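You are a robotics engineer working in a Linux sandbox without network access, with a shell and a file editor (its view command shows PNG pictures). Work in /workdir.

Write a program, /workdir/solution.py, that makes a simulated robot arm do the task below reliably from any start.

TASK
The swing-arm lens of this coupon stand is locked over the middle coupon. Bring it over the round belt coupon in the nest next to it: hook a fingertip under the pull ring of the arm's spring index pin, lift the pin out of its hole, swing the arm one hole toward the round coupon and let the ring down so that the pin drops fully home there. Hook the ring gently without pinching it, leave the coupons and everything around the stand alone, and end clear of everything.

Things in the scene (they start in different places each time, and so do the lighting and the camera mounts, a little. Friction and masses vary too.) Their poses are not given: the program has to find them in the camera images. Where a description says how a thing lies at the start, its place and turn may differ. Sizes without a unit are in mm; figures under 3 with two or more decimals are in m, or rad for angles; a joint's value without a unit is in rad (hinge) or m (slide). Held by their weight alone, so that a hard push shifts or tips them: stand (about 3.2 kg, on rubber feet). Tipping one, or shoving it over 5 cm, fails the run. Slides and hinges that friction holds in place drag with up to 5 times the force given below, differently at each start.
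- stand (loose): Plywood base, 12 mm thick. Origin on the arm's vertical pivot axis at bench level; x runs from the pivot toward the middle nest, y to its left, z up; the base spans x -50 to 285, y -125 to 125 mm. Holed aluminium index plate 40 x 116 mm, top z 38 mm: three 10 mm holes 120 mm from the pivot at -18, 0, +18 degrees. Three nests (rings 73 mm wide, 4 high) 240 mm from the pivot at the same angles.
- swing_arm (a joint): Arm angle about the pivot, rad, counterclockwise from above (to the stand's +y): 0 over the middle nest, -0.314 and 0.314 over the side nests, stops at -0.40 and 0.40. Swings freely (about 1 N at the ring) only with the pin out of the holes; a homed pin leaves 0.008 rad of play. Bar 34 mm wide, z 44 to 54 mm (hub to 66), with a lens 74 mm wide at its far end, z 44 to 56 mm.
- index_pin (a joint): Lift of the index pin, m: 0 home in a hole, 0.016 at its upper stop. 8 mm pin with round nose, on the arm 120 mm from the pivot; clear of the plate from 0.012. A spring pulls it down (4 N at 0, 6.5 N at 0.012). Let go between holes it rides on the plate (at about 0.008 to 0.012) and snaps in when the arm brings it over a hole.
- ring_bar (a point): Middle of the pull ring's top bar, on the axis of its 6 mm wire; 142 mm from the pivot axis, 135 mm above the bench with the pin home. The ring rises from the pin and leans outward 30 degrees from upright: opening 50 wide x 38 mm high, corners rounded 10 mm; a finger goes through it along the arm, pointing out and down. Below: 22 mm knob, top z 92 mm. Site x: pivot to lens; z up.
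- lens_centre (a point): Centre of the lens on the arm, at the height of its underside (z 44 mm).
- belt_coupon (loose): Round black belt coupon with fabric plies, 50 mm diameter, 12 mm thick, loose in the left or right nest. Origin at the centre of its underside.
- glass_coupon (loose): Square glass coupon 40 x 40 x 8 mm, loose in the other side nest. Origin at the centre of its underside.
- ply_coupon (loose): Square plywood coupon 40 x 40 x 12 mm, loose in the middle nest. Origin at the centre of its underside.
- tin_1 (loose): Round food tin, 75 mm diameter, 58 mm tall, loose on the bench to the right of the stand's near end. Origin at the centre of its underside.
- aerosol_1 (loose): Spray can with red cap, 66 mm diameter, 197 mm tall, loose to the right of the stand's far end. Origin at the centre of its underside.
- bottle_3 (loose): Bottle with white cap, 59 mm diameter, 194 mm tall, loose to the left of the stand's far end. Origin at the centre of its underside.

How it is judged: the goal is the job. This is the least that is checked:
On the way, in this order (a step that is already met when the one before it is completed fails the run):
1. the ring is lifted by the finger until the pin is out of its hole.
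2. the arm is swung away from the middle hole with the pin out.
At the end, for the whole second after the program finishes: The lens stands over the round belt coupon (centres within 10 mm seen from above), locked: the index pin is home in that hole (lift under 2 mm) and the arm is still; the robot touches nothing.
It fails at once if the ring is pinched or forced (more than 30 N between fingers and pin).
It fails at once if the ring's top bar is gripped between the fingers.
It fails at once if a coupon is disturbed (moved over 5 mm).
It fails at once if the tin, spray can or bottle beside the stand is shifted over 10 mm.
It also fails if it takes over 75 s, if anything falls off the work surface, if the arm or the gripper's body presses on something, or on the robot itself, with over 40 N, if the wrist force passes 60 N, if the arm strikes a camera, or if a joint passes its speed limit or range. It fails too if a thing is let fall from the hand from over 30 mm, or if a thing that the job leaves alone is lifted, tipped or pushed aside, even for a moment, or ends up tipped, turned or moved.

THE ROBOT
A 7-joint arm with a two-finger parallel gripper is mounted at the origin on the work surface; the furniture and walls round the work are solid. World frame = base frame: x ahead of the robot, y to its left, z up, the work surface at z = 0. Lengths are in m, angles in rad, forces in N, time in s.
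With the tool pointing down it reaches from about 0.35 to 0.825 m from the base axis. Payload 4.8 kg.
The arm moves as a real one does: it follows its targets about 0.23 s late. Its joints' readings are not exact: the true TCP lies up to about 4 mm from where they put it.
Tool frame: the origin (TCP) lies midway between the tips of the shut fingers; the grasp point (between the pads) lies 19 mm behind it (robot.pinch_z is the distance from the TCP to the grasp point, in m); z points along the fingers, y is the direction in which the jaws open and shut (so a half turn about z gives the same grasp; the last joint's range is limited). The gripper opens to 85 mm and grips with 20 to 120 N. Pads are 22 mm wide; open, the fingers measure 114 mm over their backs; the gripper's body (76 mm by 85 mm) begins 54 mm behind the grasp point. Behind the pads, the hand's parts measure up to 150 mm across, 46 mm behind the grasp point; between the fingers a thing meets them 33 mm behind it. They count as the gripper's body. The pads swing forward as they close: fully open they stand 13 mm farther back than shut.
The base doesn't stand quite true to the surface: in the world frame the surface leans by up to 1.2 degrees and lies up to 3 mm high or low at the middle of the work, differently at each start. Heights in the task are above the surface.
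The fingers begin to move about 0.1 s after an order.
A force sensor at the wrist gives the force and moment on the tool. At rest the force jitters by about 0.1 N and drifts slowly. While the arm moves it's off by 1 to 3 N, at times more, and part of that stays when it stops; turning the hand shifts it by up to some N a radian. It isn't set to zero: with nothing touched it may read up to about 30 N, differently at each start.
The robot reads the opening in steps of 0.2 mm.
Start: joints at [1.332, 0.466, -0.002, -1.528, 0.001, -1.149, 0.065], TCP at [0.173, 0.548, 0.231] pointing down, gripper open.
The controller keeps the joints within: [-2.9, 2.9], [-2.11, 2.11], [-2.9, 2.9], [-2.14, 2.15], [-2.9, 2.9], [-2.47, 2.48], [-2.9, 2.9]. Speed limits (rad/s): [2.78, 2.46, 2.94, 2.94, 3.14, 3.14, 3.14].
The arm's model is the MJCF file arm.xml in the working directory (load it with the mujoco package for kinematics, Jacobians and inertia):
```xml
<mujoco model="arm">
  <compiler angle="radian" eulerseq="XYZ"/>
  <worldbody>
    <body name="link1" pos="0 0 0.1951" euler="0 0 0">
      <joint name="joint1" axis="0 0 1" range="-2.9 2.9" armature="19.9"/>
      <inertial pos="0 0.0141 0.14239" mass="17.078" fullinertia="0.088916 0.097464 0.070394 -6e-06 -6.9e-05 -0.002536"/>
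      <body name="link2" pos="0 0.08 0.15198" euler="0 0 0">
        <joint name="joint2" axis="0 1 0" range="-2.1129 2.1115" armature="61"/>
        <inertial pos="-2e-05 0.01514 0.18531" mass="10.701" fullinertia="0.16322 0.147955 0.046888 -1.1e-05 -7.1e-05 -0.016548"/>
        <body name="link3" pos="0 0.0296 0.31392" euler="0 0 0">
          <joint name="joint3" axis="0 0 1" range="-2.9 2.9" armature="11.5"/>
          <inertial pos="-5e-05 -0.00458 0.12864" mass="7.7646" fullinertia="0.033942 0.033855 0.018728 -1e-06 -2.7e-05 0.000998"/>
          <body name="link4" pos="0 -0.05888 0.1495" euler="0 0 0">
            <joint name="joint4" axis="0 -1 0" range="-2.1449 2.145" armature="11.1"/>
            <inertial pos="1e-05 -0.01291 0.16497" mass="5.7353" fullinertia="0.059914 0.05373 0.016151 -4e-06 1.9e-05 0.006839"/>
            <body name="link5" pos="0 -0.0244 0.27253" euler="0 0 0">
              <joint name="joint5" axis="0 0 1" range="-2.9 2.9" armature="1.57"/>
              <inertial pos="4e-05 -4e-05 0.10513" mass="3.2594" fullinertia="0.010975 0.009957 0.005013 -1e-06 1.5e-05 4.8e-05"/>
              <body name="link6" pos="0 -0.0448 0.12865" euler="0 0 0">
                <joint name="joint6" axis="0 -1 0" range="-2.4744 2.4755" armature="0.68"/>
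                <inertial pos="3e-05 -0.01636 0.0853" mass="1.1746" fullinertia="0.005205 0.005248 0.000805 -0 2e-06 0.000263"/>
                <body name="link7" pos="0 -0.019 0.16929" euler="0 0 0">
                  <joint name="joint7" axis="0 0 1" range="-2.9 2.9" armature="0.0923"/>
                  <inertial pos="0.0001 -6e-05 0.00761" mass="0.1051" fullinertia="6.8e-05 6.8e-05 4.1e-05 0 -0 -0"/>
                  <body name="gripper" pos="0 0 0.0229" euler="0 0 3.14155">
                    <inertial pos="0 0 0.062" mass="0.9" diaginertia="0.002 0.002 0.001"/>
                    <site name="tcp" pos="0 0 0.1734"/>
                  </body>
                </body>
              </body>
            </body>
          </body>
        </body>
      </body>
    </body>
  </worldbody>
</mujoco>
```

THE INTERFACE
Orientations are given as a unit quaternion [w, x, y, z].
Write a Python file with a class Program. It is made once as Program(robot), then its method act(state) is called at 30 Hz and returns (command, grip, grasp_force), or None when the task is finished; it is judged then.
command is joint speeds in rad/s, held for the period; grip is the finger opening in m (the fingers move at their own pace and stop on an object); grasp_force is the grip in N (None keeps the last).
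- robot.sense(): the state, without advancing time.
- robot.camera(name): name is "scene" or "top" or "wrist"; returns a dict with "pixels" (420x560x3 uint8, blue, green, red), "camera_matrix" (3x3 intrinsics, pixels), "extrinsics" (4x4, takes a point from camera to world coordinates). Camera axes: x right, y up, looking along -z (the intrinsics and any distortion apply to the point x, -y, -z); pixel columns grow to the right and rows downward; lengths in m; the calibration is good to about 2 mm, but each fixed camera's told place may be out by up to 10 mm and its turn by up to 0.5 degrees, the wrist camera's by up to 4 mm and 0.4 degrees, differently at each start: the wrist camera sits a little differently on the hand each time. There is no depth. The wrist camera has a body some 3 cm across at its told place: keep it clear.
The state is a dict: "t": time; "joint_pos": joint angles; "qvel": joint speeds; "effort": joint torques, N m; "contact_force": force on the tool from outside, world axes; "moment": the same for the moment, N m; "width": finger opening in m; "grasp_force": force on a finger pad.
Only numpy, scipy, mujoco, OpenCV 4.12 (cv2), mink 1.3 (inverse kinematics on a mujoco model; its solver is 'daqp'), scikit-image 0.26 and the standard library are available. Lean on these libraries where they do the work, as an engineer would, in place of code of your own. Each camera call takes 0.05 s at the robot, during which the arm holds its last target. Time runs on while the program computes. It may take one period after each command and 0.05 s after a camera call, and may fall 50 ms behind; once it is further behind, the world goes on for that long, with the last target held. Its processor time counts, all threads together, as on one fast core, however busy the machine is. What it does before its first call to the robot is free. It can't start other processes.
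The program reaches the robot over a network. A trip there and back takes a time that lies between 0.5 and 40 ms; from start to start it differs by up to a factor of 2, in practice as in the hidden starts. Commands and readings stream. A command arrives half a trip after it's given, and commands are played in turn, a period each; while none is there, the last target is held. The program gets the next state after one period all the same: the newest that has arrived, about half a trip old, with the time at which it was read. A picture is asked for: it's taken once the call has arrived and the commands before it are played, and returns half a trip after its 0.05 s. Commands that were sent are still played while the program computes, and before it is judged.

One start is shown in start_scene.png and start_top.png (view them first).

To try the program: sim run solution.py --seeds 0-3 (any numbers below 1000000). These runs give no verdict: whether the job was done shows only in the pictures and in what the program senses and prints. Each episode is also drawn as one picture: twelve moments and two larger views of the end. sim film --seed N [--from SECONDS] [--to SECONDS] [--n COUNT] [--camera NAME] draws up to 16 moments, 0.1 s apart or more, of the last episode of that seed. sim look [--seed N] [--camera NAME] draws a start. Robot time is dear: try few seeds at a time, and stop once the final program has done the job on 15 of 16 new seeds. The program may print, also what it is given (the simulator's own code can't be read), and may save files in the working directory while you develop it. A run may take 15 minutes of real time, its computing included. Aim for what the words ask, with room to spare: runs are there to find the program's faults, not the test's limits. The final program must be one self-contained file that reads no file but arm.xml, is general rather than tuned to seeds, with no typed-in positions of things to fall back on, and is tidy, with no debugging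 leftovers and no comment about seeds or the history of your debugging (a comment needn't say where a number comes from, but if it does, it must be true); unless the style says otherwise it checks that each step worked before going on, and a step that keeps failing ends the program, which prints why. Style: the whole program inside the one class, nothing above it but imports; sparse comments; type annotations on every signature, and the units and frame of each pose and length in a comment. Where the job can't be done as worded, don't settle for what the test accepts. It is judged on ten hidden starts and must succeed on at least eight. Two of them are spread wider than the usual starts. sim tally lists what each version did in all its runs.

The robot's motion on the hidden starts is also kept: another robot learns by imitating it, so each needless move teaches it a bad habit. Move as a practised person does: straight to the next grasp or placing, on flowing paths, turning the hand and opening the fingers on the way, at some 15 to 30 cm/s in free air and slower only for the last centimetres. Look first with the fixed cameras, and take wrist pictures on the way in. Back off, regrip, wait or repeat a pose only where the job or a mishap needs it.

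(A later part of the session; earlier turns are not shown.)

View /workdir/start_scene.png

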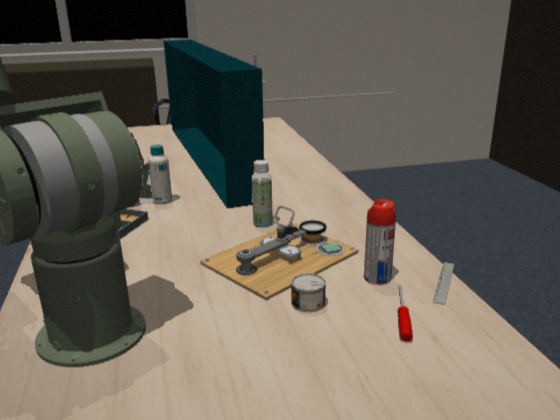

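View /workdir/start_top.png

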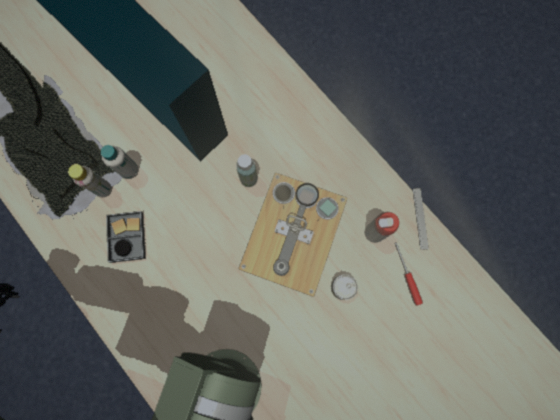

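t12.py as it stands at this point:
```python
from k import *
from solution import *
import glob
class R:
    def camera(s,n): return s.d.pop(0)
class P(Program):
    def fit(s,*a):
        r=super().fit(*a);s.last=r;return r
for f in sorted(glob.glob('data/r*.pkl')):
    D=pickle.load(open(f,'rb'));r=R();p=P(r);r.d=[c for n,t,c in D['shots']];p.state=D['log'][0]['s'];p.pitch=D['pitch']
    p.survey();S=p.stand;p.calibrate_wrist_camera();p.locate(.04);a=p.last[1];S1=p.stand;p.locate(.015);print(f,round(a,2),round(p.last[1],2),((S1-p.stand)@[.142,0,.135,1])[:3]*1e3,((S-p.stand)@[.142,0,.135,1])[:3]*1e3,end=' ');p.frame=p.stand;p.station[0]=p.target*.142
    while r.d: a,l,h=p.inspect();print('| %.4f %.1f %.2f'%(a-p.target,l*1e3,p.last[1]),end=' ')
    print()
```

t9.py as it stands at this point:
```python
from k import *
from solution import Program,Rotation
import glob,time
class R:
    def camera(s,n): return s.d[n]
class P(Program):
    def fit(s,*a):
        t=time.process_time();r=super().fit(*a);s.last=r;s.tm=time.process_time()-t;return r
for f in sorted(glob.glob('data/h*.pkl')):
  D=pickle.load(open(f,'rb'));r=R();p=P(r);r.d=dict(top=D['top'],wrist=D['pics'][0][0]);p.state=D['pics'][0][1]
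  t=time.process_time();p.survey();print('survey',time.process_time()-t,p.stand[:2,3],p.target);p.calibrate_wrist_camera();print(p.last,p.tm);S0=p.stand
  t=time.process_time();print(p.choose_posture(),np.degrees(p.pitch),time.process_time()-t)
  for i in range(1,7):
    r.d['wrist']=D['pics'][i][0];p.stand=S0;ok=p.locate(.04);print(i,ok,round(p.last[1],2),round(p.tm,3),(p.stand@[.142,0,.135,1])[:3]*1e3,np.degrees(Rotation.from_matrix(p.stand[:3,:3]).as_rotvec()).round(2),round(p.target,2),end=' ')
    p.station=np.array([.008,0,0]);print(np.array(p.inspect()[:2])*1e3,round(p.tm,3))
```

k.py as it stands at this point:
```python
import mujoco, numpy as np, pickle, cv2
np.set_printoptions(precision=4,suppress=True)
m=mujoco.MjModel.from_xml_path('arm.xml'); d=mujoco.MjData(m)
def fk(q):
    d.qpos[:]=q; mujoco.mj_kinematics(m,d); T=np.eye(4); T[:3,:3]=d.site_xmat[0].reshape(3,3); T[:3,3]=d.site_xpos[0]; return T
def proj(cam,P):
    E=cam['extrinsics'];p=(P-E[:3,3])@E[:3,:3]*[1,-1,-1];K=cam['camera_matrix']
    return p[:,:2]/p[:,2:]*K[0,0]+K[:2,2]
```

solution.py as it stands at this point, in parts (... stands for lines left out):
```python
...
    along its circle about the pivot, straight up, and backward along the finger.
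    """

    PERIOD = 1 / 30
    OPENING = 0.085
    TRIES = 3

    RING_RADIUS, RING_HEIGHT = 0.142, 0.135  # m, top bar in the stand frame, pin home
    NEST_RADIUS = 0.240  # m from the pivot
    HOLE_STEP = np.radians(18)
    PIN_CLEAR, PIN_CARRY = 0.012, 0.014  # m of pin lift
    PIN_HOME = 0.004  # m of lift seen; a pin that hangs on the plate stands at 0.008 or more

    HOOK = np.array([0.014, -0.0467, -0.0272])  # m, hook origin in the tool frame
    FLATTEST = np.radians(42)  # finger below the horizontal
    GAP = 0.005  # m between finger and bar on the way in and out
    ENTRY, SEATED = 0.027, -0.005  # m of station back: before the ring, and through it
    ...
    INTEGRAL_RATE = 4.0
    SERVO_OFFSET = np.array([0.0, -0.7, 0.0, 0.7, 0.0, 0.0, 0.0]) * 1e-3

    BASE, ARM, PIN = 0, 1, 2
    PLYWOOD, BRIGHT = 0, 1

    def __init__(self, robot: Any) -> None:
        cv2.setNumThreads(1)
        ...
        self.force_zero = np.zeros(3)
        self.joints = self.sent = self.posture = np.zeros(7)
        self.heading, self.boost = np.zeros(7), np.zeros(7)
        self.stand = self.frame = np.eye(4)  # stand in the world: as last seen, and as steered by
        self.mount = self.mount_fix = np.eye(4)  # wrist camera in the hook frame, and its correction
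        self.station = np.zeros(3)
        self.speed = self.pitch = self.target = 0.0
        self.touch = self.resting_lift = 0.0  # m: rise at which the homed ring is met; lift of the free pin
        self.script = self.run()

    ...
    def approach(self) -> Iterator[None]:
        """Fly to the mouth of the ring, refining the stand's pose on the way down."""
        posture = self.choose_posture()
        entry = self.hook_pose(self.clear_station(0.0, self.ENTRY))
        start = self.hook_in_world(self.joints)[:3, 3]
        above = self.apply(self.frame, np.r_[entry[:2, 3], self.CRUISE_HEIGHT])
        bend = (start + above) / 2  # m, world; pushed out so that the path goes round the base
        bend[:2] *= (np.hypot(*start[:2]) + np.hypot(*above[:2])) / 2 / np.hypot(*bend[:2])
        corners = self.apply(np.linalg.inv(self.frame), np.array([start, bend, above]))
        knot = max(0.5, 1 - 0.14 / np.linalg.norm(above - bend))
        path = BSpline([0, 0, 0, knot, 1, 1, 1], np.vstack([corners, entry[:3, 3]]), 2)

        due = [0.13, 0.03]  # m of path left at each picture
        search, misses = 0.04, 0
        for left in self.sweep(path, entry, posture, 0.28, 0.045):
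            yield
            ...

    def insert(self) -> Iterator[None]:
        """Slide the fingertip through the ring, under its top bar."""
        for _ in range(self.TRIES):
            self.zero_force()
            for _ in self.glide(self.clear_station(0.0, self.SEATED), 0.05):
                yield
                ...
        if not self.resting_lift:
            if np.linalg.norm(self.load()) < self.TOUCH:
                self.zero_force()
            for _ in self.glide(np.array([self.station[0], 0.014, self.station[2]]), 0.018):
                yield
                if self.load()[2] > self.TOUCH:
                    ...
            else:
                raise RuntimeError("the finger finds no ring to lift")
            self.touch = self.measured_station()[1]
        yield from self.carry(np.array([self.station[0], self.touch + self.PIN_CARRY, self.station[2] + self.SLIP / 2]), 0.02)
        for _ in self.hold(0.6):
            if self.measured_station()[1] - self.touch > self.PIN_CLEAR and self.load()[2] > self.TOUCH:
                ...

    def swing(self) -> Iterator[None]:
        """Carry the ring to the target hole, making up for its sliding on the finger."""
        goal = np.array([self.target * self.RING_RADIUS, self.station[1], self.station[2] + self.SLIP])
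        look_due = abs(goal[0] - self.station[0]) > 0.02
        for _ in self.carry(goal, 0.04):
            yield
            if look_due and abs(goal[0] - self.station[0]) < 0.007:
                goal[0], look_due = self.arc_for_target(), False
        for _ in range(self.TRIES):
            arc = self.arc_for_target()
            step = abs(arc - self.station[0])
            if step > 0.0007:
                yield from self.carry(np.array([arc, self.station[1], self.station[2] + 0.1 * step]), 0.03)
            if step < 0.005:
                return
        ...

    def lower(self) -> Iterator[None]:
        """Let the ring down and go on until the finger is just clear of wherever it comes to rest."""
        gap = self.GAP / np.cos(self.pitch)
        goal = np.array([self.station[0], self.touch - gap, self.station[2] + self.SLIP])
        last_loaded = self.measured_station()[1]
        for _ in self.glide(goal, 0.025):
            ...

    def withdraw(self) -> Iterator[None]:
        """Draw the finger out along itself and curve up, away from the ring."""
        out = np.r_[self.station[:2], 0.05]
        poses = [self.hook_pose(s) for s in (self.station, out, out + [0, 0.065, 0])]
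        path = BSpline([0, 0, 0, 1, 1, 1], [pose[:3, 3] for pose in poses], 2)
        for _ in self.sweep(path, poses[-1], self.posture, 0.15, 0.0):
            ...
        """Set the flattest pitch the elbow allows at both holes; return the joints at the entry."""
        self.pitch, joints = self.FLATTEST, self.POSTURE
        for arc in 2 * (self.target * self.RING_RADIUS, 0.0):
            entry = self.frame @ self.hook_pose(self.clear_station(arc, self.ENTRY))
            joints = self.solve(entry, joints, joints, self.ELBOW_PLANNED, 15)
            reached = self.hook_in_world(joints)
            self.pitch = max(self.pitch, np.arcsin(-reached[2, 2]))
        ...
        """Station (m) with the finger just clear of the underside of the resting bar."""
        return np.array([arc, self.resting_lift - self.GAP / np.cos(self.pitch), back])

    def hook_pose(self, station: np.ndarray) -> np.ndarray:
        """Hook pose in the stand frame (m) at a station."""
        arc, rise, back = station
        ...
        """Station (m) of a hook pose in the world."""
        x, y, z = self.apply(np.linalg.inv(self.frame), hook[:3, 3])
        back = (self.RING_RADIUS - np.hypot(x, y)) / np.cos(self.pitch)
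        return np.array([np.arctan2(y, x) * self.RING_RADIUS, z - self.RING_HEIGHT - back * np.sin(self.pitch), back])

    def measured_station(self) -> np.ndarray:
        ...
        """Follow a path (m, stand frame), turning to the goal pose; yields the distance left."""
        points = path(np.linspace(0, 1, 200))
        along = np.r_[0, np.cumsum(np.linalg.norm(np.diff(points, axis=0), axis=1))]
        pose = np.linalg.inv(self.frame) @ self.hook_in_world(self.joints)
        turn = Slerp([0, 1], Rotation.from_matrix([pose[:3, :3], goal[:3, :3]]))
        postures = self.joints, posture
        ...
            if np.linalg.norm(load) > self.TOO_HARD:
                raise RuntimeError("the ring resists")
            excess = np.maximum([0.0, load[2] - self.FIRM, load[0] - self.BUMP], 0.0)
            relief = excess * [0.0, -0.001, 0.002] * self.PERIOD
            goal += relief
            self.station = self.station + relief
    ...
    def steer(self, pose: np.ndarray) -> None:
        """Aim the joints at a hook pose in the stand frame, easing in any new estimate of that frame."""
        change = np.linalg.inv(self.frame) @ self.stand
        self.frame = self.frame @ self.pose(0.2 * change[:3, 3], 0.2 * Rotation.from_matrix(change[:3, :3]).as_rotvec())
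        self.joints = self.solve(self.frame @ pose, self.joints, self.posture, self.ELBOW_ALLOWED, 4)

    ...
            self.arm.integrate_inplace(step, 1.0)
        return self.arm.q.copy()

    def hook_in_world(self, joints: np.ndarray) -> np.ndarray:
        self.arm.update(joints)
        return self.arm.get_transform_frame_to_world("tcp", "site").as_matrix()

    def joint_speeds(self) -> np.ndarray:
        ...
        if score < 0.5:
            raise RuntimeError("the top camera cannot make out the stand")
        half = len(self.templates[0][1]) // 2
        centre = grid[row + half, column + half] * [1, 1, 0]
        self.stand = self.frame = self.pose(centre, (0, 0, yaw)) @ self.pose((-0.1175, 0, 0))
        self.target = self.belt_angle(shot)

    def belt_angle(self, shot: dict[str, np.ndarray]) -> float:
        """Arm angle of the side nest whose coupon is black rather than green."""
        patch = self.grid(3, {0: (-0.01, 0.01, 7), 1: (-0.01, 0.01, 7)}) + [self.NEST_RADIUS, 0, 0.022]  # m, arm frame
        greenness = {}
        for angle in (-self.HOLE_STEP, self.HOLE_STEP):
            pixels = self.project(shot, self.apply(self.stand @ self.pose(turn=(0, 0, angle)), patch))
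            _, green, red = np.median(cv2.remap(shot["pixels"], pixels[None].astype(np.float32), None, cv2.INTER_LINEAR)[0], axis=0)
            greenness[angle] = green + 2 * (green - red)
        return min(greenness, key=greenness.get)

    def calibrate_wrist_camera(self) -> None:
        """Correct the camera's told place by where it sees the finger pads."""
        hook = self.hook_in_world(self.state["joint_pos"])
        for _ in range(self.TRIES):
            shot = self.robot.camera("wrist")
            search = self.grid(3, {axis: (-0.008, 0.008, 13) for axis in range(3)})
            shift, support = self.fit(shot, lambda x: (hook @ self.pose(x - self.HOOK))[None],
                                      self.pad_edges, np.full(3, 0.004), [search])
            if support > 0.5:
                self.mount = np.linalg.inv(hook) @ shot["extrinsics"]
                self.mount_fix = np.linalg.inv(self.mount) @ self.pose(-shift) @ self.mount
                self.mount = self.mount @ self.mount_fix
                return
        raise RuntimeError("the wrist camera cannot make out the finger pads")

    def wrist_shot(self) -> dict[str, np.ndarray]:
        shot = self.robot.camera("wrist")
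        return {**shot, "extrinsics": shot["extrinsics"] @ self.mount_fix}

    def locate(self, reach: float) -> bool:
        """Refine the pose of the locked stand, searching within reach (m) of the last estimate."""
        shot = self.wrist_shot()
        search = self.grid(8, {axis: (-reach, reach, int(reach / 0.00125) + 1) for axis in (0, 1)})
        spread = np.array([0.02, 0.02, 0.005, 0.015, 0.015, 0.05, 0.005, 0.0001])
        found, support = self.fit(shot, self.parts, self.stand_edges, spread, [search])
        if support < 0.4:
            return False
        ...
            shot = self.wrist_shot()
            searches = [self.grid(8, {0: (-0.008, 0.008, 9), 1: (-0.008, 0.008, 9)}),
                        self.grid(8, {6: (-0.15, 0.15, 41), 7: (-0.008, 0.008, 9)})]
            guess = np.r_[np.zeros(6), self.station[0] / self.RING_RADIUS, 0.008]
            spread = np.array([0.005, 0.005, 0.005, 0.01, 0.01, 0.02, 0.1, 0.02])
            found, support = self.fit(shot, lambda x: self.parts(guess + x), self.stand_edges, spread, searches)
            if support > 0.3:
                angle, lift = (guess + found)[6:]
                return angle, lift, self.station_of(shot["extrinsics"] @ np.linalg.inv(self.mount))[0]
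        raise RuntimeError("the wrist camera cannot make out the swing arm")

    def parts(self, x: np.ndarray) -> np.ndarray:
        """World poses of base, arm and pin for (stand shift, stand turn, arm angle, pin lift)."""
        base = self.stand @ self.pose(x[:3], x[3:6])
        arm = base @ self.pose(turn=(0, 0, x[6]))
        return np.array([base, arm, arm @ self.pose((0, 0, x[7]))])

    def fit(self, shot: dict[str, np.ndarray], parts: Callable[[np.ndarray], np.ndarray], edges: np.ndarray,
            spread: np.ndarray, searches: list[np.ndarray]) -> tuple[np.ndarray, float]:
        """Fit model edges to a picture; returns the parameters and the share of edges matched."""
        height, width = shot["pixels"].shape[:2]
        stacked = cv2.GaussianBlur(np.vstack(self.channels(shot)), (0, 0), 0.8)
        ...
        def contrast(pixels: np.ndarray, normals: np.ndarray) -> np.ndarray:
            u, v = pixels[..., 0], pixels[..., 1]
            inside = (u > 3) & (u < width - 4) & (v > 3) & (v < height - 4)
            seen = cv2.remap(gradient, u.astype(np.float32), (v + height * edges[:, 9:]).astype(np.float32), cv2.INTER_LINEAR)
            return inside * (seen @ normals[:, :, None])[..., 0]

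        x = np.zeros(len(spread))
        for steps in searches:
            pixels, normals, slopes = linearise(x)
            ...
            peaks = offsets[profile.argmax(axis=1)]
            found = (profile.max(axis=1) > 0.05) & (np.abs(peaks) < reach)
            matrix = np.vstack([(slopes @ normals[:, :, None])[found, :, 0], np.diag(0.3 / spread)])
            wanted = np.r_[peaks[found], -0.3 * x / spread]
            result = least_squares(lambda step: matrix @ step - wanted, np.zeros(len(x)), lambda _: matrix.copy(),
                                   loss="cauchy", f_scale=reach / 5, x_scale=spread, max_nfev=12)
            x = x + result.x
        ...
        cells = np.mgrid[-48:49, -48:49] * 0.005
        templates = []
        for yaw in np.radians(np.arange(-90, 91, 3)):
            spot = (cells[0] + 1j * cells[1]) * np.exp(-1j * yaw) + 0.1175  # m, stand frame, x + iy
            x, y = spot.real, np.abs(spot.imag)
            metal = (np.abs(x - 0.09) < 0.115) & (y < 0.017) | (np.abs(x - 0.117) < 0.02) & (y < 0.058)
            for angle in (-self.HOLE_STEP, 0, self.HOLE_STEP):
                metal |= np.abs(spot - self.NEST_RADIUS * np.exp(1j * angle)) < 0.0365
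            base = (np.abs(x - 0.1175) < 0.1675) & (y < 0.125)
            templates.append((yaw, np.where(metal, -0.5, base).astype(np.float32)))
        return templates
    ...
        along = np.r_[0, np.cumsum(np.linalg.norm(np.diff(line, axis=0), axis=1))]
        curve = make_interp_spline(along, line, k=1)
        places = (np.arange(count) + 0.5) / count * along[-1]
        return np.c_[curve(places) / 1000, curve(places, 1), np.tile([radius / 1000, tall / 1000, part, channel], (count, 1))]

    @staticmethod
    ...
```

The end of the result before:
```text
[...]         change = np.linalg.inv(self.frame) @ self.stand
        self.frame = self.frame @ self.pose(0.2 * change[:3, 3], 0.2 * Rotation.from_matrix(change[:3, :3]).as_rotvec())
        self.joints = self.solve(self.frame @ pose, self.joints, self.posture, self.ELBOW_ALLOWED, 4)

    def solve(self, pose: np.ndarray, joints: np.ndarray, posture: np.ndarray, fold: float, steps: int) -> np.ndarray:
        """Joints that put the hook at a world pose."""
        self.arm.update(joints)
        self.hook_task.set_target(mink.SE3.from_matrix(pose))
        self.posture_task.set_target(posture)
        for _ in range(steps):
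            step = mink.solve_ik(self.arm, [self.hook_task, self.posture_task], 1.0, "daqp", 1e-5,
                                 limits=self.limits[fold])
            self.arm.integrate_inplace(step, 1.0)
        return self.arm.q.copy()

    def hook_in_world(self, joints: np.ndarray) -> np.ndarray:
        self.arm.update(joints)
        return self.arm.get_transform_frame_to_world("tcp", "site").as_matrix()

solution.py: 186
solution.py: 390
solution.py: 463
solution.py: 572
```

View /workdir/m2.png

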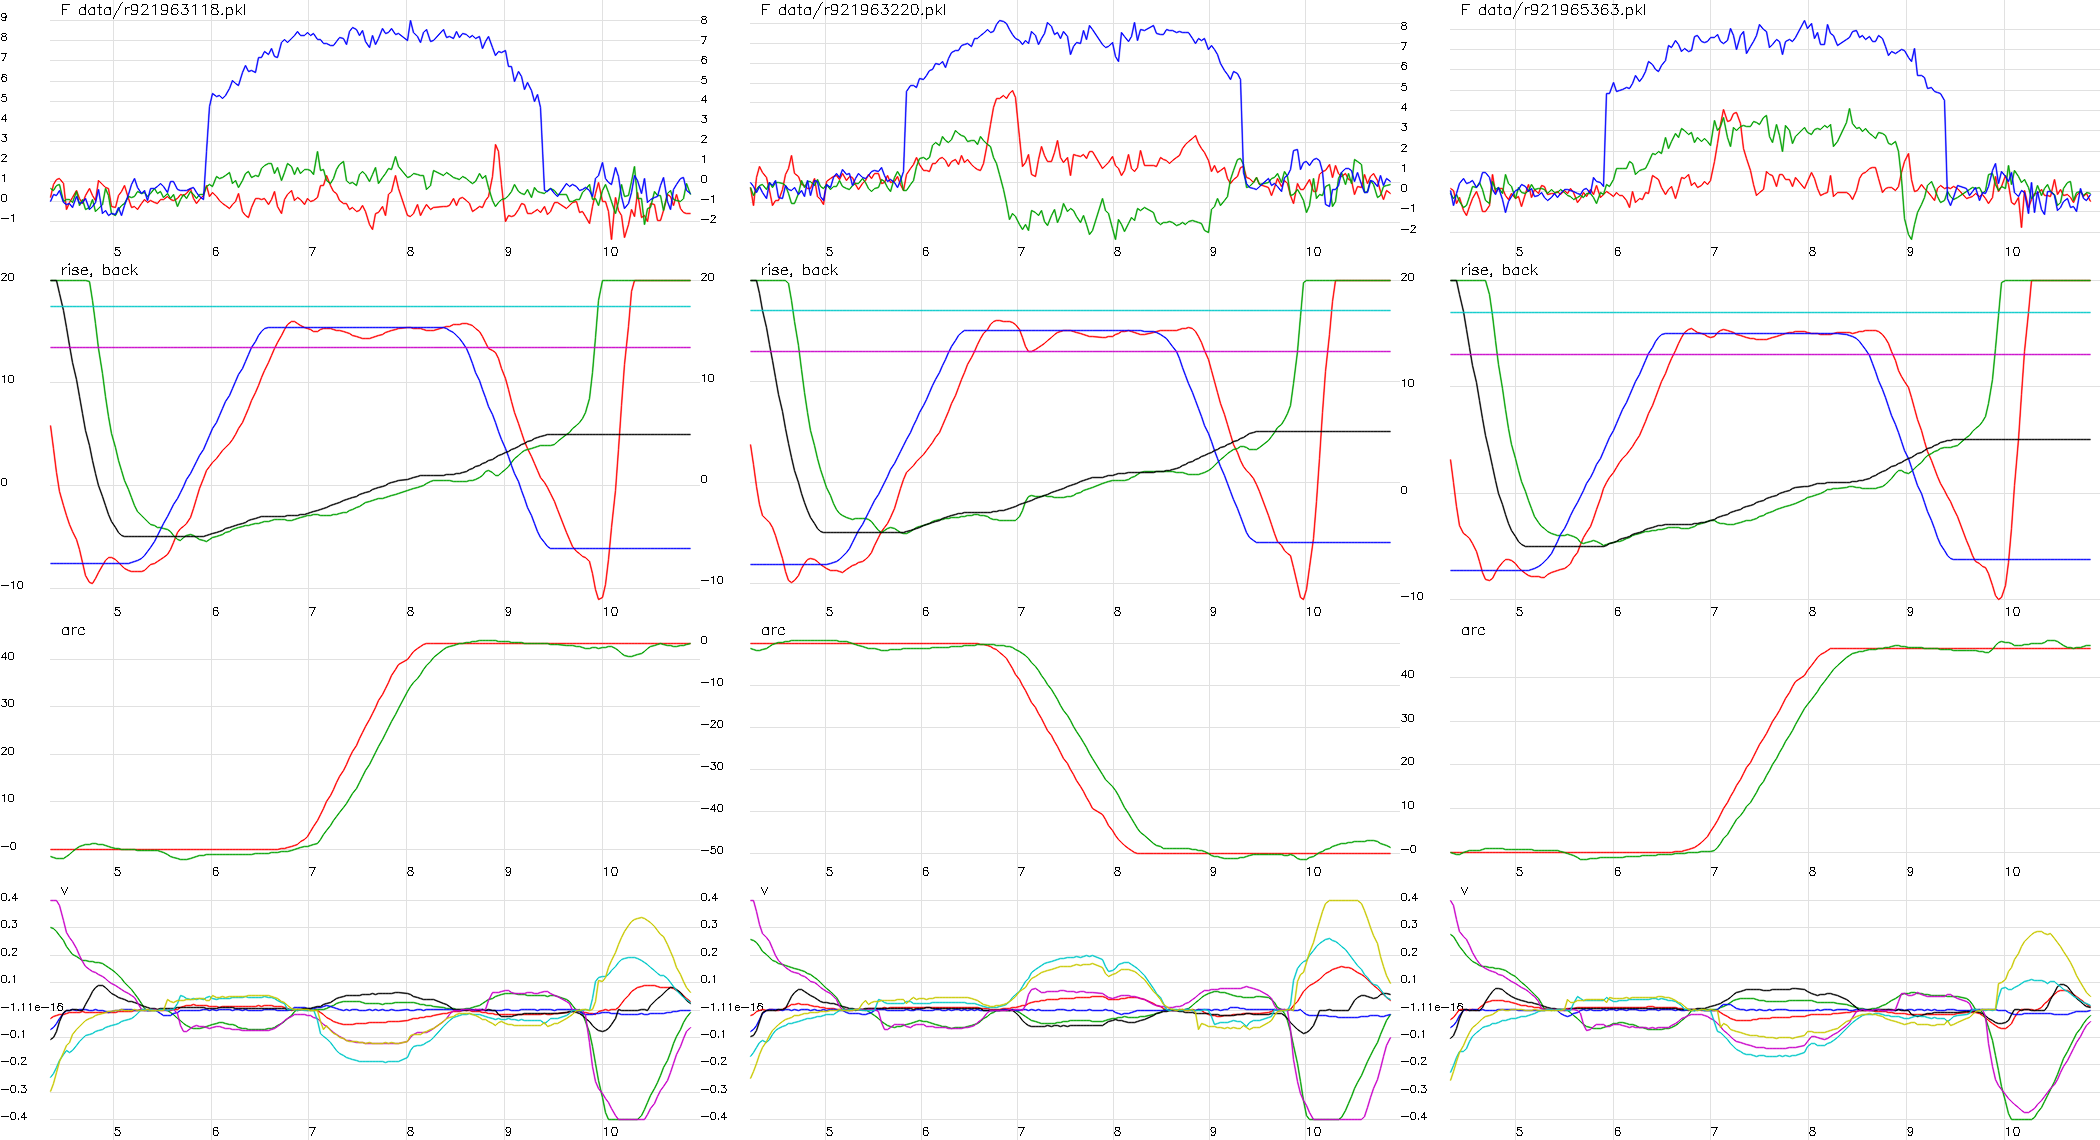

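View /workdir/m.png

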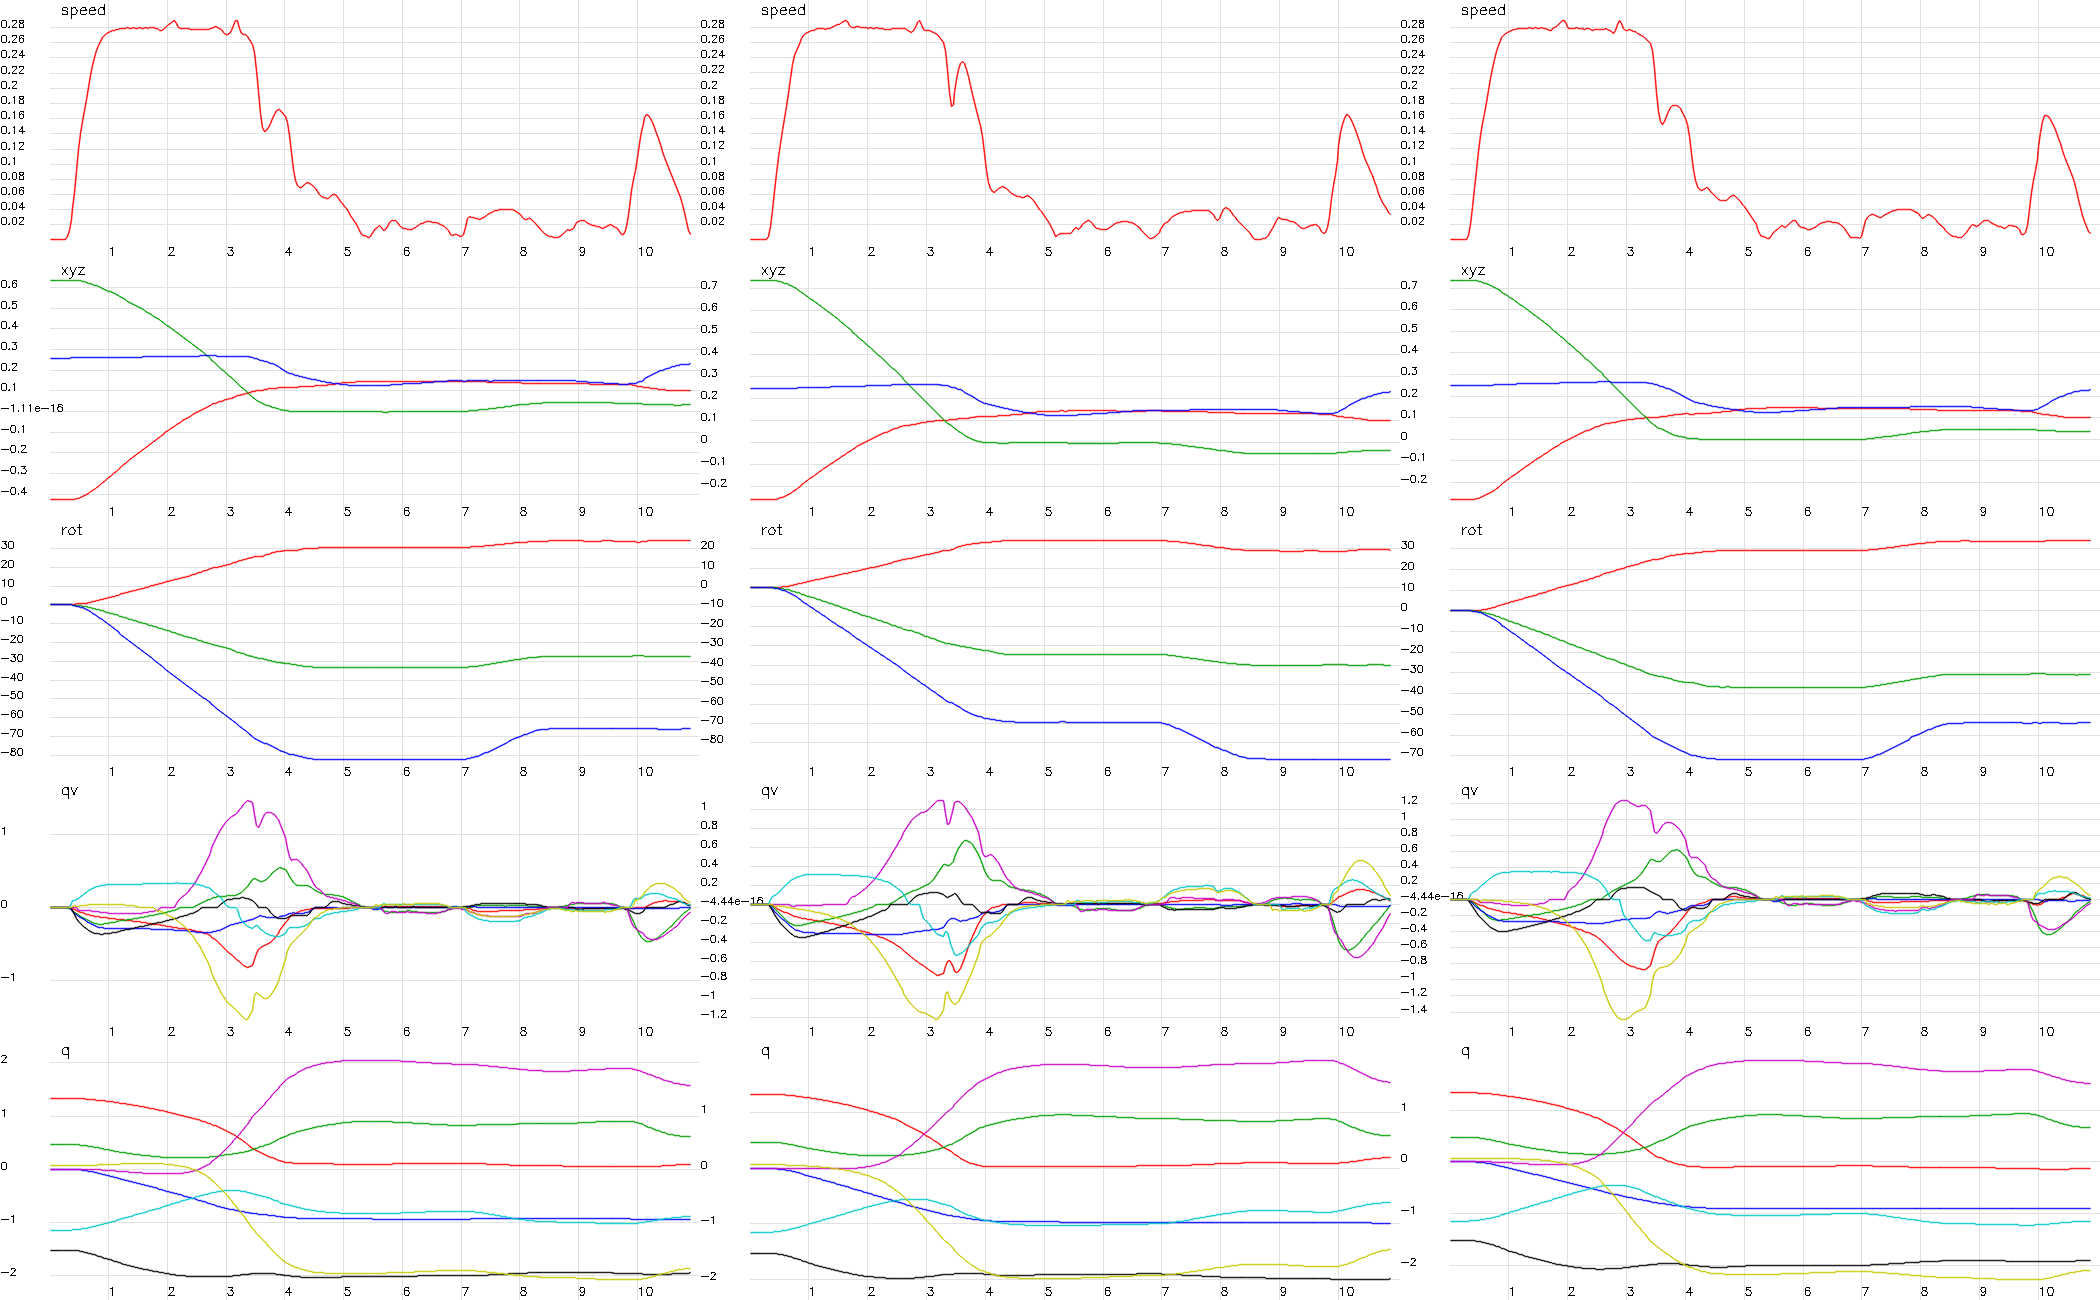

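```bash
cd /workdir; python - <<'E'
s=open('solution.py').read()
def rep(a,b):
    global s
    assert s.count(a)==1,a
    s=s.replace(a,b)
def between(a,b,new):
    global s
    i=s.index(a);j=s.index(b,i);s=s[:i]+new+s[j:]
rep('''    PERIOD = 1 / 30
    OPENING = 0.085
''','''    PERIOD = 1 / 30  # s
    OPENING = 0.085  # m
''')
rep("HOLE_STEP = np.radians(18)","HOLE_STEP = np.radians(18)  # rad between holes")
rep("# finger below the horizontal","# rad, pitch of the finger below the horizontal")
rep('''    BASE, ARM, PIN = 0, 1, 2
    PLYWOOD, BRIGHT = 0, 1
''','''    BASE, ARM, PIN = 0, 1, 2  # parts of the stand
    PLYWOOD, BRIGHT = 0, 1  # picture channels
''')
rep("# stand in the world: as last seen, and as steered by","# m, stand in the world: as last seen, and as steered by")
rep("# wrist camera in the hook frame, and its correction","# m, wrist camera in the hook frame, and its correction")
rep('''        self.station = np.zeros(3)
        self.speed = self.pitch = self.target = 0.0
''','''        self.station = np.zeros(3)  # m, as commanded
        self.speed = self.pitch = self.target = 0.0  # m/s along the path; rad of the finger; rad of the arm
''')
rep("self.clear_station(0.0, self.ENTRY))\n        start = self.hook_in_world(self.joints)[:3, 3]\n        above = self.apply(self.frame, np.r_[entry[:2, 3], self.CRUISE_HEIGHT])",
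    "self.clear_station(0.0, self.ENTRY))  # m, stand frame\n        start = self.hook_in_world(self.joints)[:3, 3]  # m, world\n        above = self.apply(self.frame, np.r_[entry[:2, 3], self.CRUISE_HEIGHT])  # m, world")
rep("np.array([start, bend, above]))\n        knot = max(0.5, 1 - 0.14 / np.linalg.norm(above - bend))","np.array([start, bend, above]))  # m, stand frame\n        knot = max(0.5, 1 - 0.14 / np.linalg.norm(above - bend))  # stay high until the last 0.14 m")
rep("search, misses = 0.04, 0","search, misses = 0.04, 0  # m round the estimate")
rep('''            for _ in self.glide(np.array([self.station[0], 0.014, self.station[2]]), 0.018):''','''            for _ in self.glide(self.next_station(rise=self.PIN_CARRY), 0.018):''')
rep("self.carry(np.array([self.station[0], self.touch + self.PIN_CARRY, self.station[2] + self.SLIP / 2]), 0.02)","self.carry(self.next_station(rise=self.touch + self.PIN_CARRY, slip=self.SLIP / 2), 0.02)")
rep("goal = np.array([self.target * self.RING_RADIUS, self.station[1], self.station[2] + self.SLIP])","goal = self.next_station(arc=self.target * self.RING_RADIUS, slip=self.SLIP)")
rep("< 0.007:\n","< 0.007:  # m of arc left\n")
rep("step = abs(arc - self.station[0])\n","step = abs(arc - self.station[0])  # m of arc\n")
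rep("self.carry(np.array([arc, self.station[1], self.station[2] + 0.1 * step]), 0.03)","self.carry(self.next_station(arc=arc, slip=0.1 * step), 0.03)")
rep('''        gap = self.GAP / np.cos(self.pitch)
        goal = np.array([self.station[0], self.touch - gap, self.station[2] + self.SLIP])''','''        gap = self.GAP / np.cos(self.pitch)  # m of rise
        goal = self.next_station(rise=self.touch - gap, slip=self.SLIP)''')
rep("out = np.r_[self.station[:2], 0.05]","out = np.r_[self.station[:2], 0.05]  # m, station")
rep("out + [0, 0.065, 0])]","out + [0, 0.065, 0])]  # m, stand frame")
rep("self.clear_station(arc, self.ENTRY))\n","self.clear_station(arc, self.ENTRY))  # m, world\n")
rep('''    def hook_pose(''','''    def next_station(self, arc: float | None = None, rise: float | None = None, slip: float = 0.0) -> np.ndarray:
        """The present station (m) with a new arc or rise, drawn back by slip."""
        return np.array([self.station[0] if arc is None else arc,
                         self.station[1] if rise is None else rise, self.station[2] + slip])

    def hook_pose(''')
rep('''        return np.array([np.arctan2(y, x) * self.RING_RADIUS, z - self.RING_HEIGHT - back * np.sin(self.pitch), back])''','''        rise = z - self.RING_HEIGHT - back * np.sin(self.pitch)
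        return np.array([np.arctan2(y, x) * self.RING_RADIUS, rise, back])''')
rep("self.hook_in_world(self.joints)\n        turn","self.hook_in_world(self.joints)  # m, stand frame\n        turn")
rep("[0.0, -0.001, 0.002] * self.PERIOD","[0.0, -0.001, 0.002] * self.PERIOD  # m of station")
rep('''        self.frame = self.frame @ self.pose(0.2 * change[:3, 3], 0.2 * Rotation.from_matrix(change[:3, :3]).as_rotvec())''','''        turn = Rotation.from_matrix(change[:3, :3]).as_rotvec()
        self.frame = self.frame @ self.pose(0.2 * change[:3, 3], 0.2 * turn)''')
rep('''    def hook_in_world(self, joints: np.ndarray) -> np.ndarray:
''','''    def hook_in_world(self, joints: np.ndarray) -> np.ndarray:
        """Hook pose in the world (m)."""
''')
rep("centre = grid[row + half, column + half] * [1, 1, 0]","centre = grid[row + half, column + half] * [1, 1, 0]  # m, world, middle of the base")
rep("self.pose((-0.1175, 0, 0))","self.pose((-self.BASE_CENTRE, 0, 0))")
rep("np.exp(-1j * yaw) + 0.1175","np.exp(-1j * yaw) + self.BASE_CENTRE")
rep("np.abs(x - 0.1175)","np.abs(x - self.BASE_CENTRE)")
rep("    NEST_RADIUS = 0.240  # m from the pivot\n","    NEST_RADIUS, BASE_CENTRE = 0.240, 0.1175  # m from the pivot\n")
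between("    def belt_angle(","    def wrist_shot(",'''    def belt_angle(self, shot: dict[str, np.ndarray]) -> float:
        """Arm angle of the side nest whose coupon is black rather than green."""
        patch = self.grid(3, dict.fromkeys((0, 1), (-0.01, 0.01, 7))) + [self.NEST_RADIUS, 0, 0.022]  # m, stand frame
        greenness = {}
        for angle in (-self.HOLE_STEP, self.HOLE_STEP):
            pixels = self.project(shot, self.apply(self.stand @ self.pose(turn=(0, 0, angle)), patch))
            colours = cv2.remap(shot["pixels"], pixels[None].astype(np.float32), None, cv2.INTER_LINEAR)
            _, green, red = np.median(colours[0], axis=0)
            greenness[angle] = green + 2 * (green - red)
        return min(greenness, key=greenness.get)

    def calibrate_wrist_camera(self) -> None:
        """Correct the camera's told place by where it sees the finger pads."""
        hook = self.hook_in_world(self.state["joint_pos"])
        search = self.grid(3, dict.fromkeys(range(3), (-0.008, 0.008, 13)))  # m, tool frame

        def tool(shift: np.ndarray) -> np.ndarray:
            return (hook @ self.pose(shift - self.HOOK))[None]

        for _ in range(self.TRIES):
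            shot = self.robot.camera("wrist")
            shift, support = self.fit(shot, tool, self.pad_edges, np.zeros(3), np.full(3, 0.004), [search])
            if support > 0.5:
                told = np.linalg.inv(hook) @ shot["extrinsics"]  # m, camera in the hook frame
                self.mount = self.pose(-shift) @ told
                self.mount_fix = np.linalg.inv(told) @ self.mount
                return
        raise RuntimeError("the wrist camera cannot make out the finger pads")

''')
rep("{axis: (-reach, reach, int(reach / 0.00125) + 1) for axis in (0, 1)}","dict.fromkeys((0, 1), (-reach, reach, int(reach / 0.00125) + 1))")
rep("self.stand_edges, spread, [search])","self.stand_edges, np.zeros(8), spread, [search])")
between("        for _ in range(self.TRIES):\n            shot = self.wrist_shot()","        raise RuntimeError(\"the wrist camera cannot make out the swing",'''        guess = np.r_[np.zeros(6), self.station[0] / self.RING_RADIUS, 0.008]
        spread = np.array([0.005, 0.005, 0.005, 0.01, 0.01, 0.02, 0.1, 0.02])
        searches = [self.grid(8, dict.fromkeys((0, 1), (-0.008, 0.008, 9))),
                    self.grid(8, {6: (-0.15, 0.15, 41), 7: (-0.008, 0.008, 9)})]
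        for _ in range(self.TRIES):
            shot = self.wrist_shot()
            found, support = self.fit(shot, self.parts, self.stand_edges, guess, spread, searches)
            if support > 0.3:
                return found[6], found[7], self.station_of(shot["extrinsics"] @ np.linalg.inv(self.mount))[0]
''')
rep('''"""World poses of base, arm and pin for (stand shift, stand turn, arm angle, pin lift)."""''','''"""World poses of base, arm and pin for: shift (m) and turn (rad) in the stand frame, angle, lift (m)."""''')
rep('''            spread: np.ndarray, searches: list[np.ndarray]) -> tuple[np.ndarray, float]:
        """Fit model edges to a picture; returns the parameters and the share of edges matched."""''','''            guess: np.ndarray, spread: np.ndarray, searches: list[np.ndarray]) -> tuple[np.ndarray, float]:
        """Fit model edges to a picture: grid searches from the guess, then robust least squares.

        Returns the parameters of parts and the share of the edges that matched.
        """''')
rep('''            seen = cv2.remap(gradient, u.astype(np.float32), (v + height * edges[:, 9:]).astype(np.float32), cv2.INTER_LINEAR)
            return inside * (seen @ normals[:, :, None])[..., 0]

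        x = np.zeros(len(spread))''','''            rows = v + height * edges[:, 9:]
            seen = cv2.remap(gradient, u.astype(np.float32), rows.astype(np.float32), cv2.INTER_LINEAR)
            return inside * (seen @ normals[:, :, None])[..., 0]

        def residuals(step: np.ndarray, matrix: np.ndarray, wanted: np.ndarray) -> np.ndarray:
            return matrix @ step - wanted

        x = guess''')
rep("-0.3 * x / spread]","0.3 * (guess - x) / spread]")
rep("least_squares(lambda step: matrix @ step - wanted, np.zeros(len(x)), lambda _: matrix.copy(),","least_squares(residuals, np.zeros(len(x)), args=(matrix, wanted),")
rep('''        return np.c_[curve(places) / 1000, curve(places, 1), np.tile([radius / 1000, tall / 1000, part, channel], (count, 1))]''','''        traits = np.tile([radius / 1000, tall / 1000, part, channel], (count, 1))
        return np.c_[curve(places) / 1000, curve(places, 1), traits]''')
open('solution.py','w').write(s)
E
awk 'length>120{print FILENAME": "FNR}' solution.py; grep -n lambda solution.py; python t12.py | cut -c1-220; python t9.py | grep -E "^[23] "
cat > t14.py <<'E'
from k import *
from solution import *
from multiprocessing import Pool
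np.set_printoptions(precision=2,linewidth=200)
q0=np.array([1.3324,0.4662,-0.0015,-1.5282,0.0009,-1.1487,0.0646])
class V(Program):
    def locate(s,r): return True
    def stand_templates(s): return []
def one(i):
    u=np.random.default_rng(i).uniform;piv=(u(.34,.55),u(-.27,.1));yaw=u(-.65,.65)
    p=V(None);p.frame=p.stand=p.pose((*piv,0),(0,0,yaw));p.target=.314*(-1)**i;p.joints=q0;Q=[q0]
    try:
        for _ in p.approach(): Q.append(p.joints)
    except RuntimeError as e: return [*piv,yaw,9,9,9,9,9,9]
    Q=np.array(Q);H=np.array([np.linalg.inv(p.frame)@p.hook_in_world(q) for q in Q]);z=H[H[:,1,3]>.13,2,3].min();err=[]
    for s in(p.clear_station(0,-.005),(0,.014,-.003),(p.target*.16,.014,.001),p.clear_station(p.target*.16,.005)):
        for _ in p.glide(np.array(s),.04): pass
        T=np.linalg.inv(p.frame@p.hook_pose(s))@p.hook_in_world(p.joints);err.append((np.linalg.norm(T[:3,3])*1e3,np.degrees(Rotation.from_matrix(T[:3,:3]).magnitude())))
    return [*piv,yaw,np.degrees(p.pitch),abs(np.diff(Q,axis=0)).max()*30,*np.max(err,0),z,Q[-1,4]]
with Pool(4) as P: R=np.array(P.map(one,range(400)))
print(R.min(0),R.max(0));b=(R[:,4]>2.2)|(R[:,5]>.5)|(R[:,6]>3);print(b.sum());X=np.c_[R,R[:,2]-np.arctan2(R[:,1],R[:,0])][b];print(X[np.argsort(-X[:,-1])])
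E
OMP_NUM_THREADS=1 python t14.py
```

```text
data/r921865189.pkl 0.77 0.81 [-0.8873  0.4936 -1.5899] [-13.6365   8.5963  -2.3167] | -0.0318 14.8 0.70 | -0.0015 1.2 0.69 | -0.0023 0.3 0.79 
data/r921865358.pkl 0.87 0.78 [-1.4407  0.2455 -2.9312] [ 4.0463 -0.1468 -4.4443] | 0.0476 15.0 0.68 | 0.0043 1.2 0.62 | 0.0032 0.6 0.79 
data/r921914899.pkl 0.87 0.83 [-1.7818 -0.521  -2.4886] [-1.9646  1.293  -2.8264] | -0.0248 15.6 0.71 | 0.0016 1.2 0.72 | 0.0018 0.3 0.82 
data/r921915095.pkl 0.84 0.81 [-2.022  -1.5257 -1.759 ] [ 4.5039 -0.402  -4.4003] | -0.0167 15.7 0.70 | 0.0041 1.2 0.72 | 0.0035 0.7 0.82 
data/r921915553.pkl 0.75 0.8 [-0.7063 -0.8965 -1.3793] [ 6.1869 -1.5071 -1.5372] | 0.0562 14.3 0.68 | -0.0026 0.9 0.64 | -0.0033 0.8 0.78 
data/r921915986.pkl 0.79 0.8 [-1.4948 -1.4014 -1.7675] [-3.4436 -9.1293 -0.8347] | 0.0869 13.7 0.67 | 0.0158 14.1 0.62 | -0.0088 1.2 0.63 | -0.0093 0.8 0.78 
data/r921963118.pkl 0.84 0.83 [-2.2201  0.1226 -2.1638] [ 1.884  -9.7869 -5.1734] | -0.0951 15.3 0.71 | -0.0206 15.4 0.71 | 0.0029 1.0 0.73 | 0.0032 0.2 0.82 
data/r921963220.pkl 0.81 0.83 [-1.2506 -0.1064 -2.4467] [-9.8094 13.2727 -2.8653] | 0.1427 14.0 0.70 | 0.0273 14.3 0.67 | -0.0021 1.3 0.64 | -0.0023 0.7 0.82 
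data/r921965363.pkl 0.82 0.82 [-0.9266  0.4907 -2.2294] [-7.3583 -6.9031 -4.6013] | -0.1173 15.9 0.68 | -0.0302 15.9 0.70 | -0.0038 1.3 0.69 | -0.0047 0.7 0.80 
2 True 0.72 0.033 [538.7918 -72.1343 134.7641] [ 0.41  1.05 15.41] 0.31 [3.6312 1.1474] 0.024
3 True 0.78 0.033 [539.5061 -72.7347 135.1638] [ 0.77  1.13 15.45] 0.31 [ 5.015 10.33 ] 0.022
2 True 0.77 0.032 [ 556.4978 -167.0502  137.6556] [  1.53   0.5  -16.67] -0.31 [1.2822 0.9049] 0.023
3 True 0.75 0.031 [ 556.5922 -167.5608  137.3042] [  1.61   0.26 -16.55] -0.31 [1.9074 2.9243] 0.025
2 True 0.74 0.032 [ 572.7689 -179.6208  135.3788] [  1.26   0.05 -14.48] -0.31 [-5.955   0.4052] 0.022
3 True 0.75 0.032 [ 573.313  -179.8981  134.815 ] [  1.39  -0.16 -14.42] -0.31 [-3.575   7.0425] 0.022
[ 0.34 -0.27 -0.65  9.    0.94  0.    0.02  0.26  1.1 ] [ 0.55  0.1   0.65 68.12 22.32  9.    9.    9.    9.  ]
50
[[ 0.49 -0.02 -0.11 42.33  2.21  0.    0.05  0.26  2.32 -0.08]
 [ 0.52 -0.05 -0.27 42.19  2.25  0.01  0.08  0.26  2.39 -0.18]
 [ 0.5   0.08 -0.02 42.2   2.73  0.01  0.09  0.26  2.42 -0.19]
 [ 0.53  0.   -0.19 42.17  2.25  0.01  0.08  0.26  2.38 -0.19]
 [ 0.47 -0.17 -0.6  42.52  2.46  0.01  0.09  0.26  2.46 -0.25]
 [ 0.49  0.03 -0.2  44.27  2.4   0.01  0.15  0.26  2.33 -0.27]
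 [ 0.47 -0.1  -0.47 45.49  2.3   0.    0.07  0.26  2.29 -0.27]
 [ 0.46  0.06 -0.15 47.17  2.37  0.01  0.07  0.26  2.2  -0.29]
 [ 0.46 -0.11 -0.53 45.94  2.3   0.01  0.07  0.26  2.27 -0.29]
 [ 0.48 -0.08 -0.47 44.38  2.32  0.01  0.21  0.26  2.33 -0.29]
 [ 0.46 -0.03 -0.38 47.13  2.35  0.01  0.08  0.26  2.22 -0.33]
 [ 0.49 -0.03 -0.4  44.37  2.77  0.    0.09  0.26  2.4  -0.34]
 [ 0.52 -0.01 -0.37 42.34  3.63  0.01  0.14  0.26  2.57 -0.34]
 [ 0.5   0.06 -0.23 43.2   2.76  0.    0.13  0.26  2.43 -0.34]
 [ 0.54 -0.02 -0.38 42.32  3.07  0.01  0.14  0.26  2.51 -0.35]
 [ 0.49  0.04 -0.26 43.92  2.69  0.01  0.15  0.26  2.39 -0.35]
 [ 0.49 -0.13 -0.61 43.19  2.56  0.    0.11  0.26  2.43 -0.36]
 [ 0.51 -0.01 -0.39 42.53  4.07  0.01  0.14  0.26  2.58 -0.37]
 [ 0.47 -0.06 -0.49 45.32  2.46  0.02  0.54  0.26  2.31 -0.37]
 [ 0.54 -0.07 -0.51 43.18  2.37  0.01  0.23  0.26  2.36 -0.38]
 [ 0.46 -0.08 -0.55 46.56  2.37  0.03  0.88  0.26  2.24 -0.39]
 [ 0.52  0.05 -0.31 42.42  5.24  0.01  0.18  0.26  2.62 -0.4 ]
 [ 0.49 -0.03 -0.48 43.71  2.95  0.01  0.17  0.26  2.43 -0.42]
 [ 0.54 -0.08 -0.56 42.44  4.79  0.01  0.18  0.26  2.58 -0.42]
 [ 0.52 -0.04 -0.5  42.45  6.73  0.01  0.19  0.26  2.65 -0.43]
 [ 0.54  0.08 -0.29 42.46  5.75  0.01  0.19  0.26  2.6  -0.43]
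 [ 0.55  0.05 -0.37 42.48  6.06  0.01  0.19  0.26  2.58 -0.45]
 [ 0.48 -0.05 -0.55 44.15  3.2   0.01  0.23  0.26  2.43 -0.46]
 [ 0.51  0.05 -0.37 44.1   3.21  0.01  0.18  0.26  2.4  -0.47]
 [ 0.46  0.02 -0.43 47.27  2.52  0.03  0.81  0.26  2.22 -0.47]
 [ 0.45  0.07 -0.36 48.4   3.16  0.02  0.44  0.26  2.21 -0.5 ]
 [ 0.49 -0.03 -0.56 44.5   4.37  0.01  0.14  0.26  2.45 -0.51]
 [ 0.54  0.01 -0.49 43.5   4.86  0.01  0.23  0.26  2.42 -0.51]
 [ 0.53 -0.01 -0.56 42.66 18.26  0.01  0.26  0.26  2.72 -0.53]
 [ 0.48 -0.05 -0.64 45.31  6.92  0.01  0.17  0.26  2.45 -0.54]
 [ 0.48 -0.02 -0.61 45.71  6.96  0.01  0.19  0.26  2.42 -0.56]
 [ 0.54  0.02 -0.52 43.43 10.13  0.01  0.28  0.26  2.44 -0.56]
 [ 0.46  0.05 -0.45 47.57  3.21  0.02  0.54  0.26  2.21 -0.56]
 [ 0.51  0.03 -0.5  42.93 19.14  0.01  0.25  0.26  2.77 -0.56]
 [ 0.46  0.04 -0.5  46.44  4.    0.01  0.43  0.26  2.29 -0.57]
 [ 0.48  0.   -0.59 45.6  10.69  0.01  0.21  0.26  2.45 -0.59]
 [ 0.51  0.03 -0.54 43.28 19.9   0.01  0.22  0.26  2.73 -0.6 ]
 [ 0.46  0.1  -0.39 45.85  5.98  0.01  0.34  0.26  2.34 -0.6 ]
 [ 0.52 -0.01 -0.64 43.87 16.79  0.01  0.26  0.26  2.49 -0.63]
 [ 0.54  0.04 -0.56 42.98 22.32  0.01  0.32  0.26  2.74 -0.64]
 [ 0.45  0.08 -0.46 47.21  5.48  0.02  0.47  0.26  2.18 -0.64]
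 [ 0.35  0.05 -0.52  9.    9.    9.    9.    9.    9.   -0.65]
 [ 0.53  0.03 -0.61 43.82 16.99  0.01  0.32  0.26  2.45 -0.66]
 [ 0.47  0.1  -0.52 45.17 19.47  0.01  0.25  0.26  2.41 -0.73]
 [ 0.49  0.1  -0.65 43.13  2.69  0.18  0.76  0.26  1.1  -0.85]]
```

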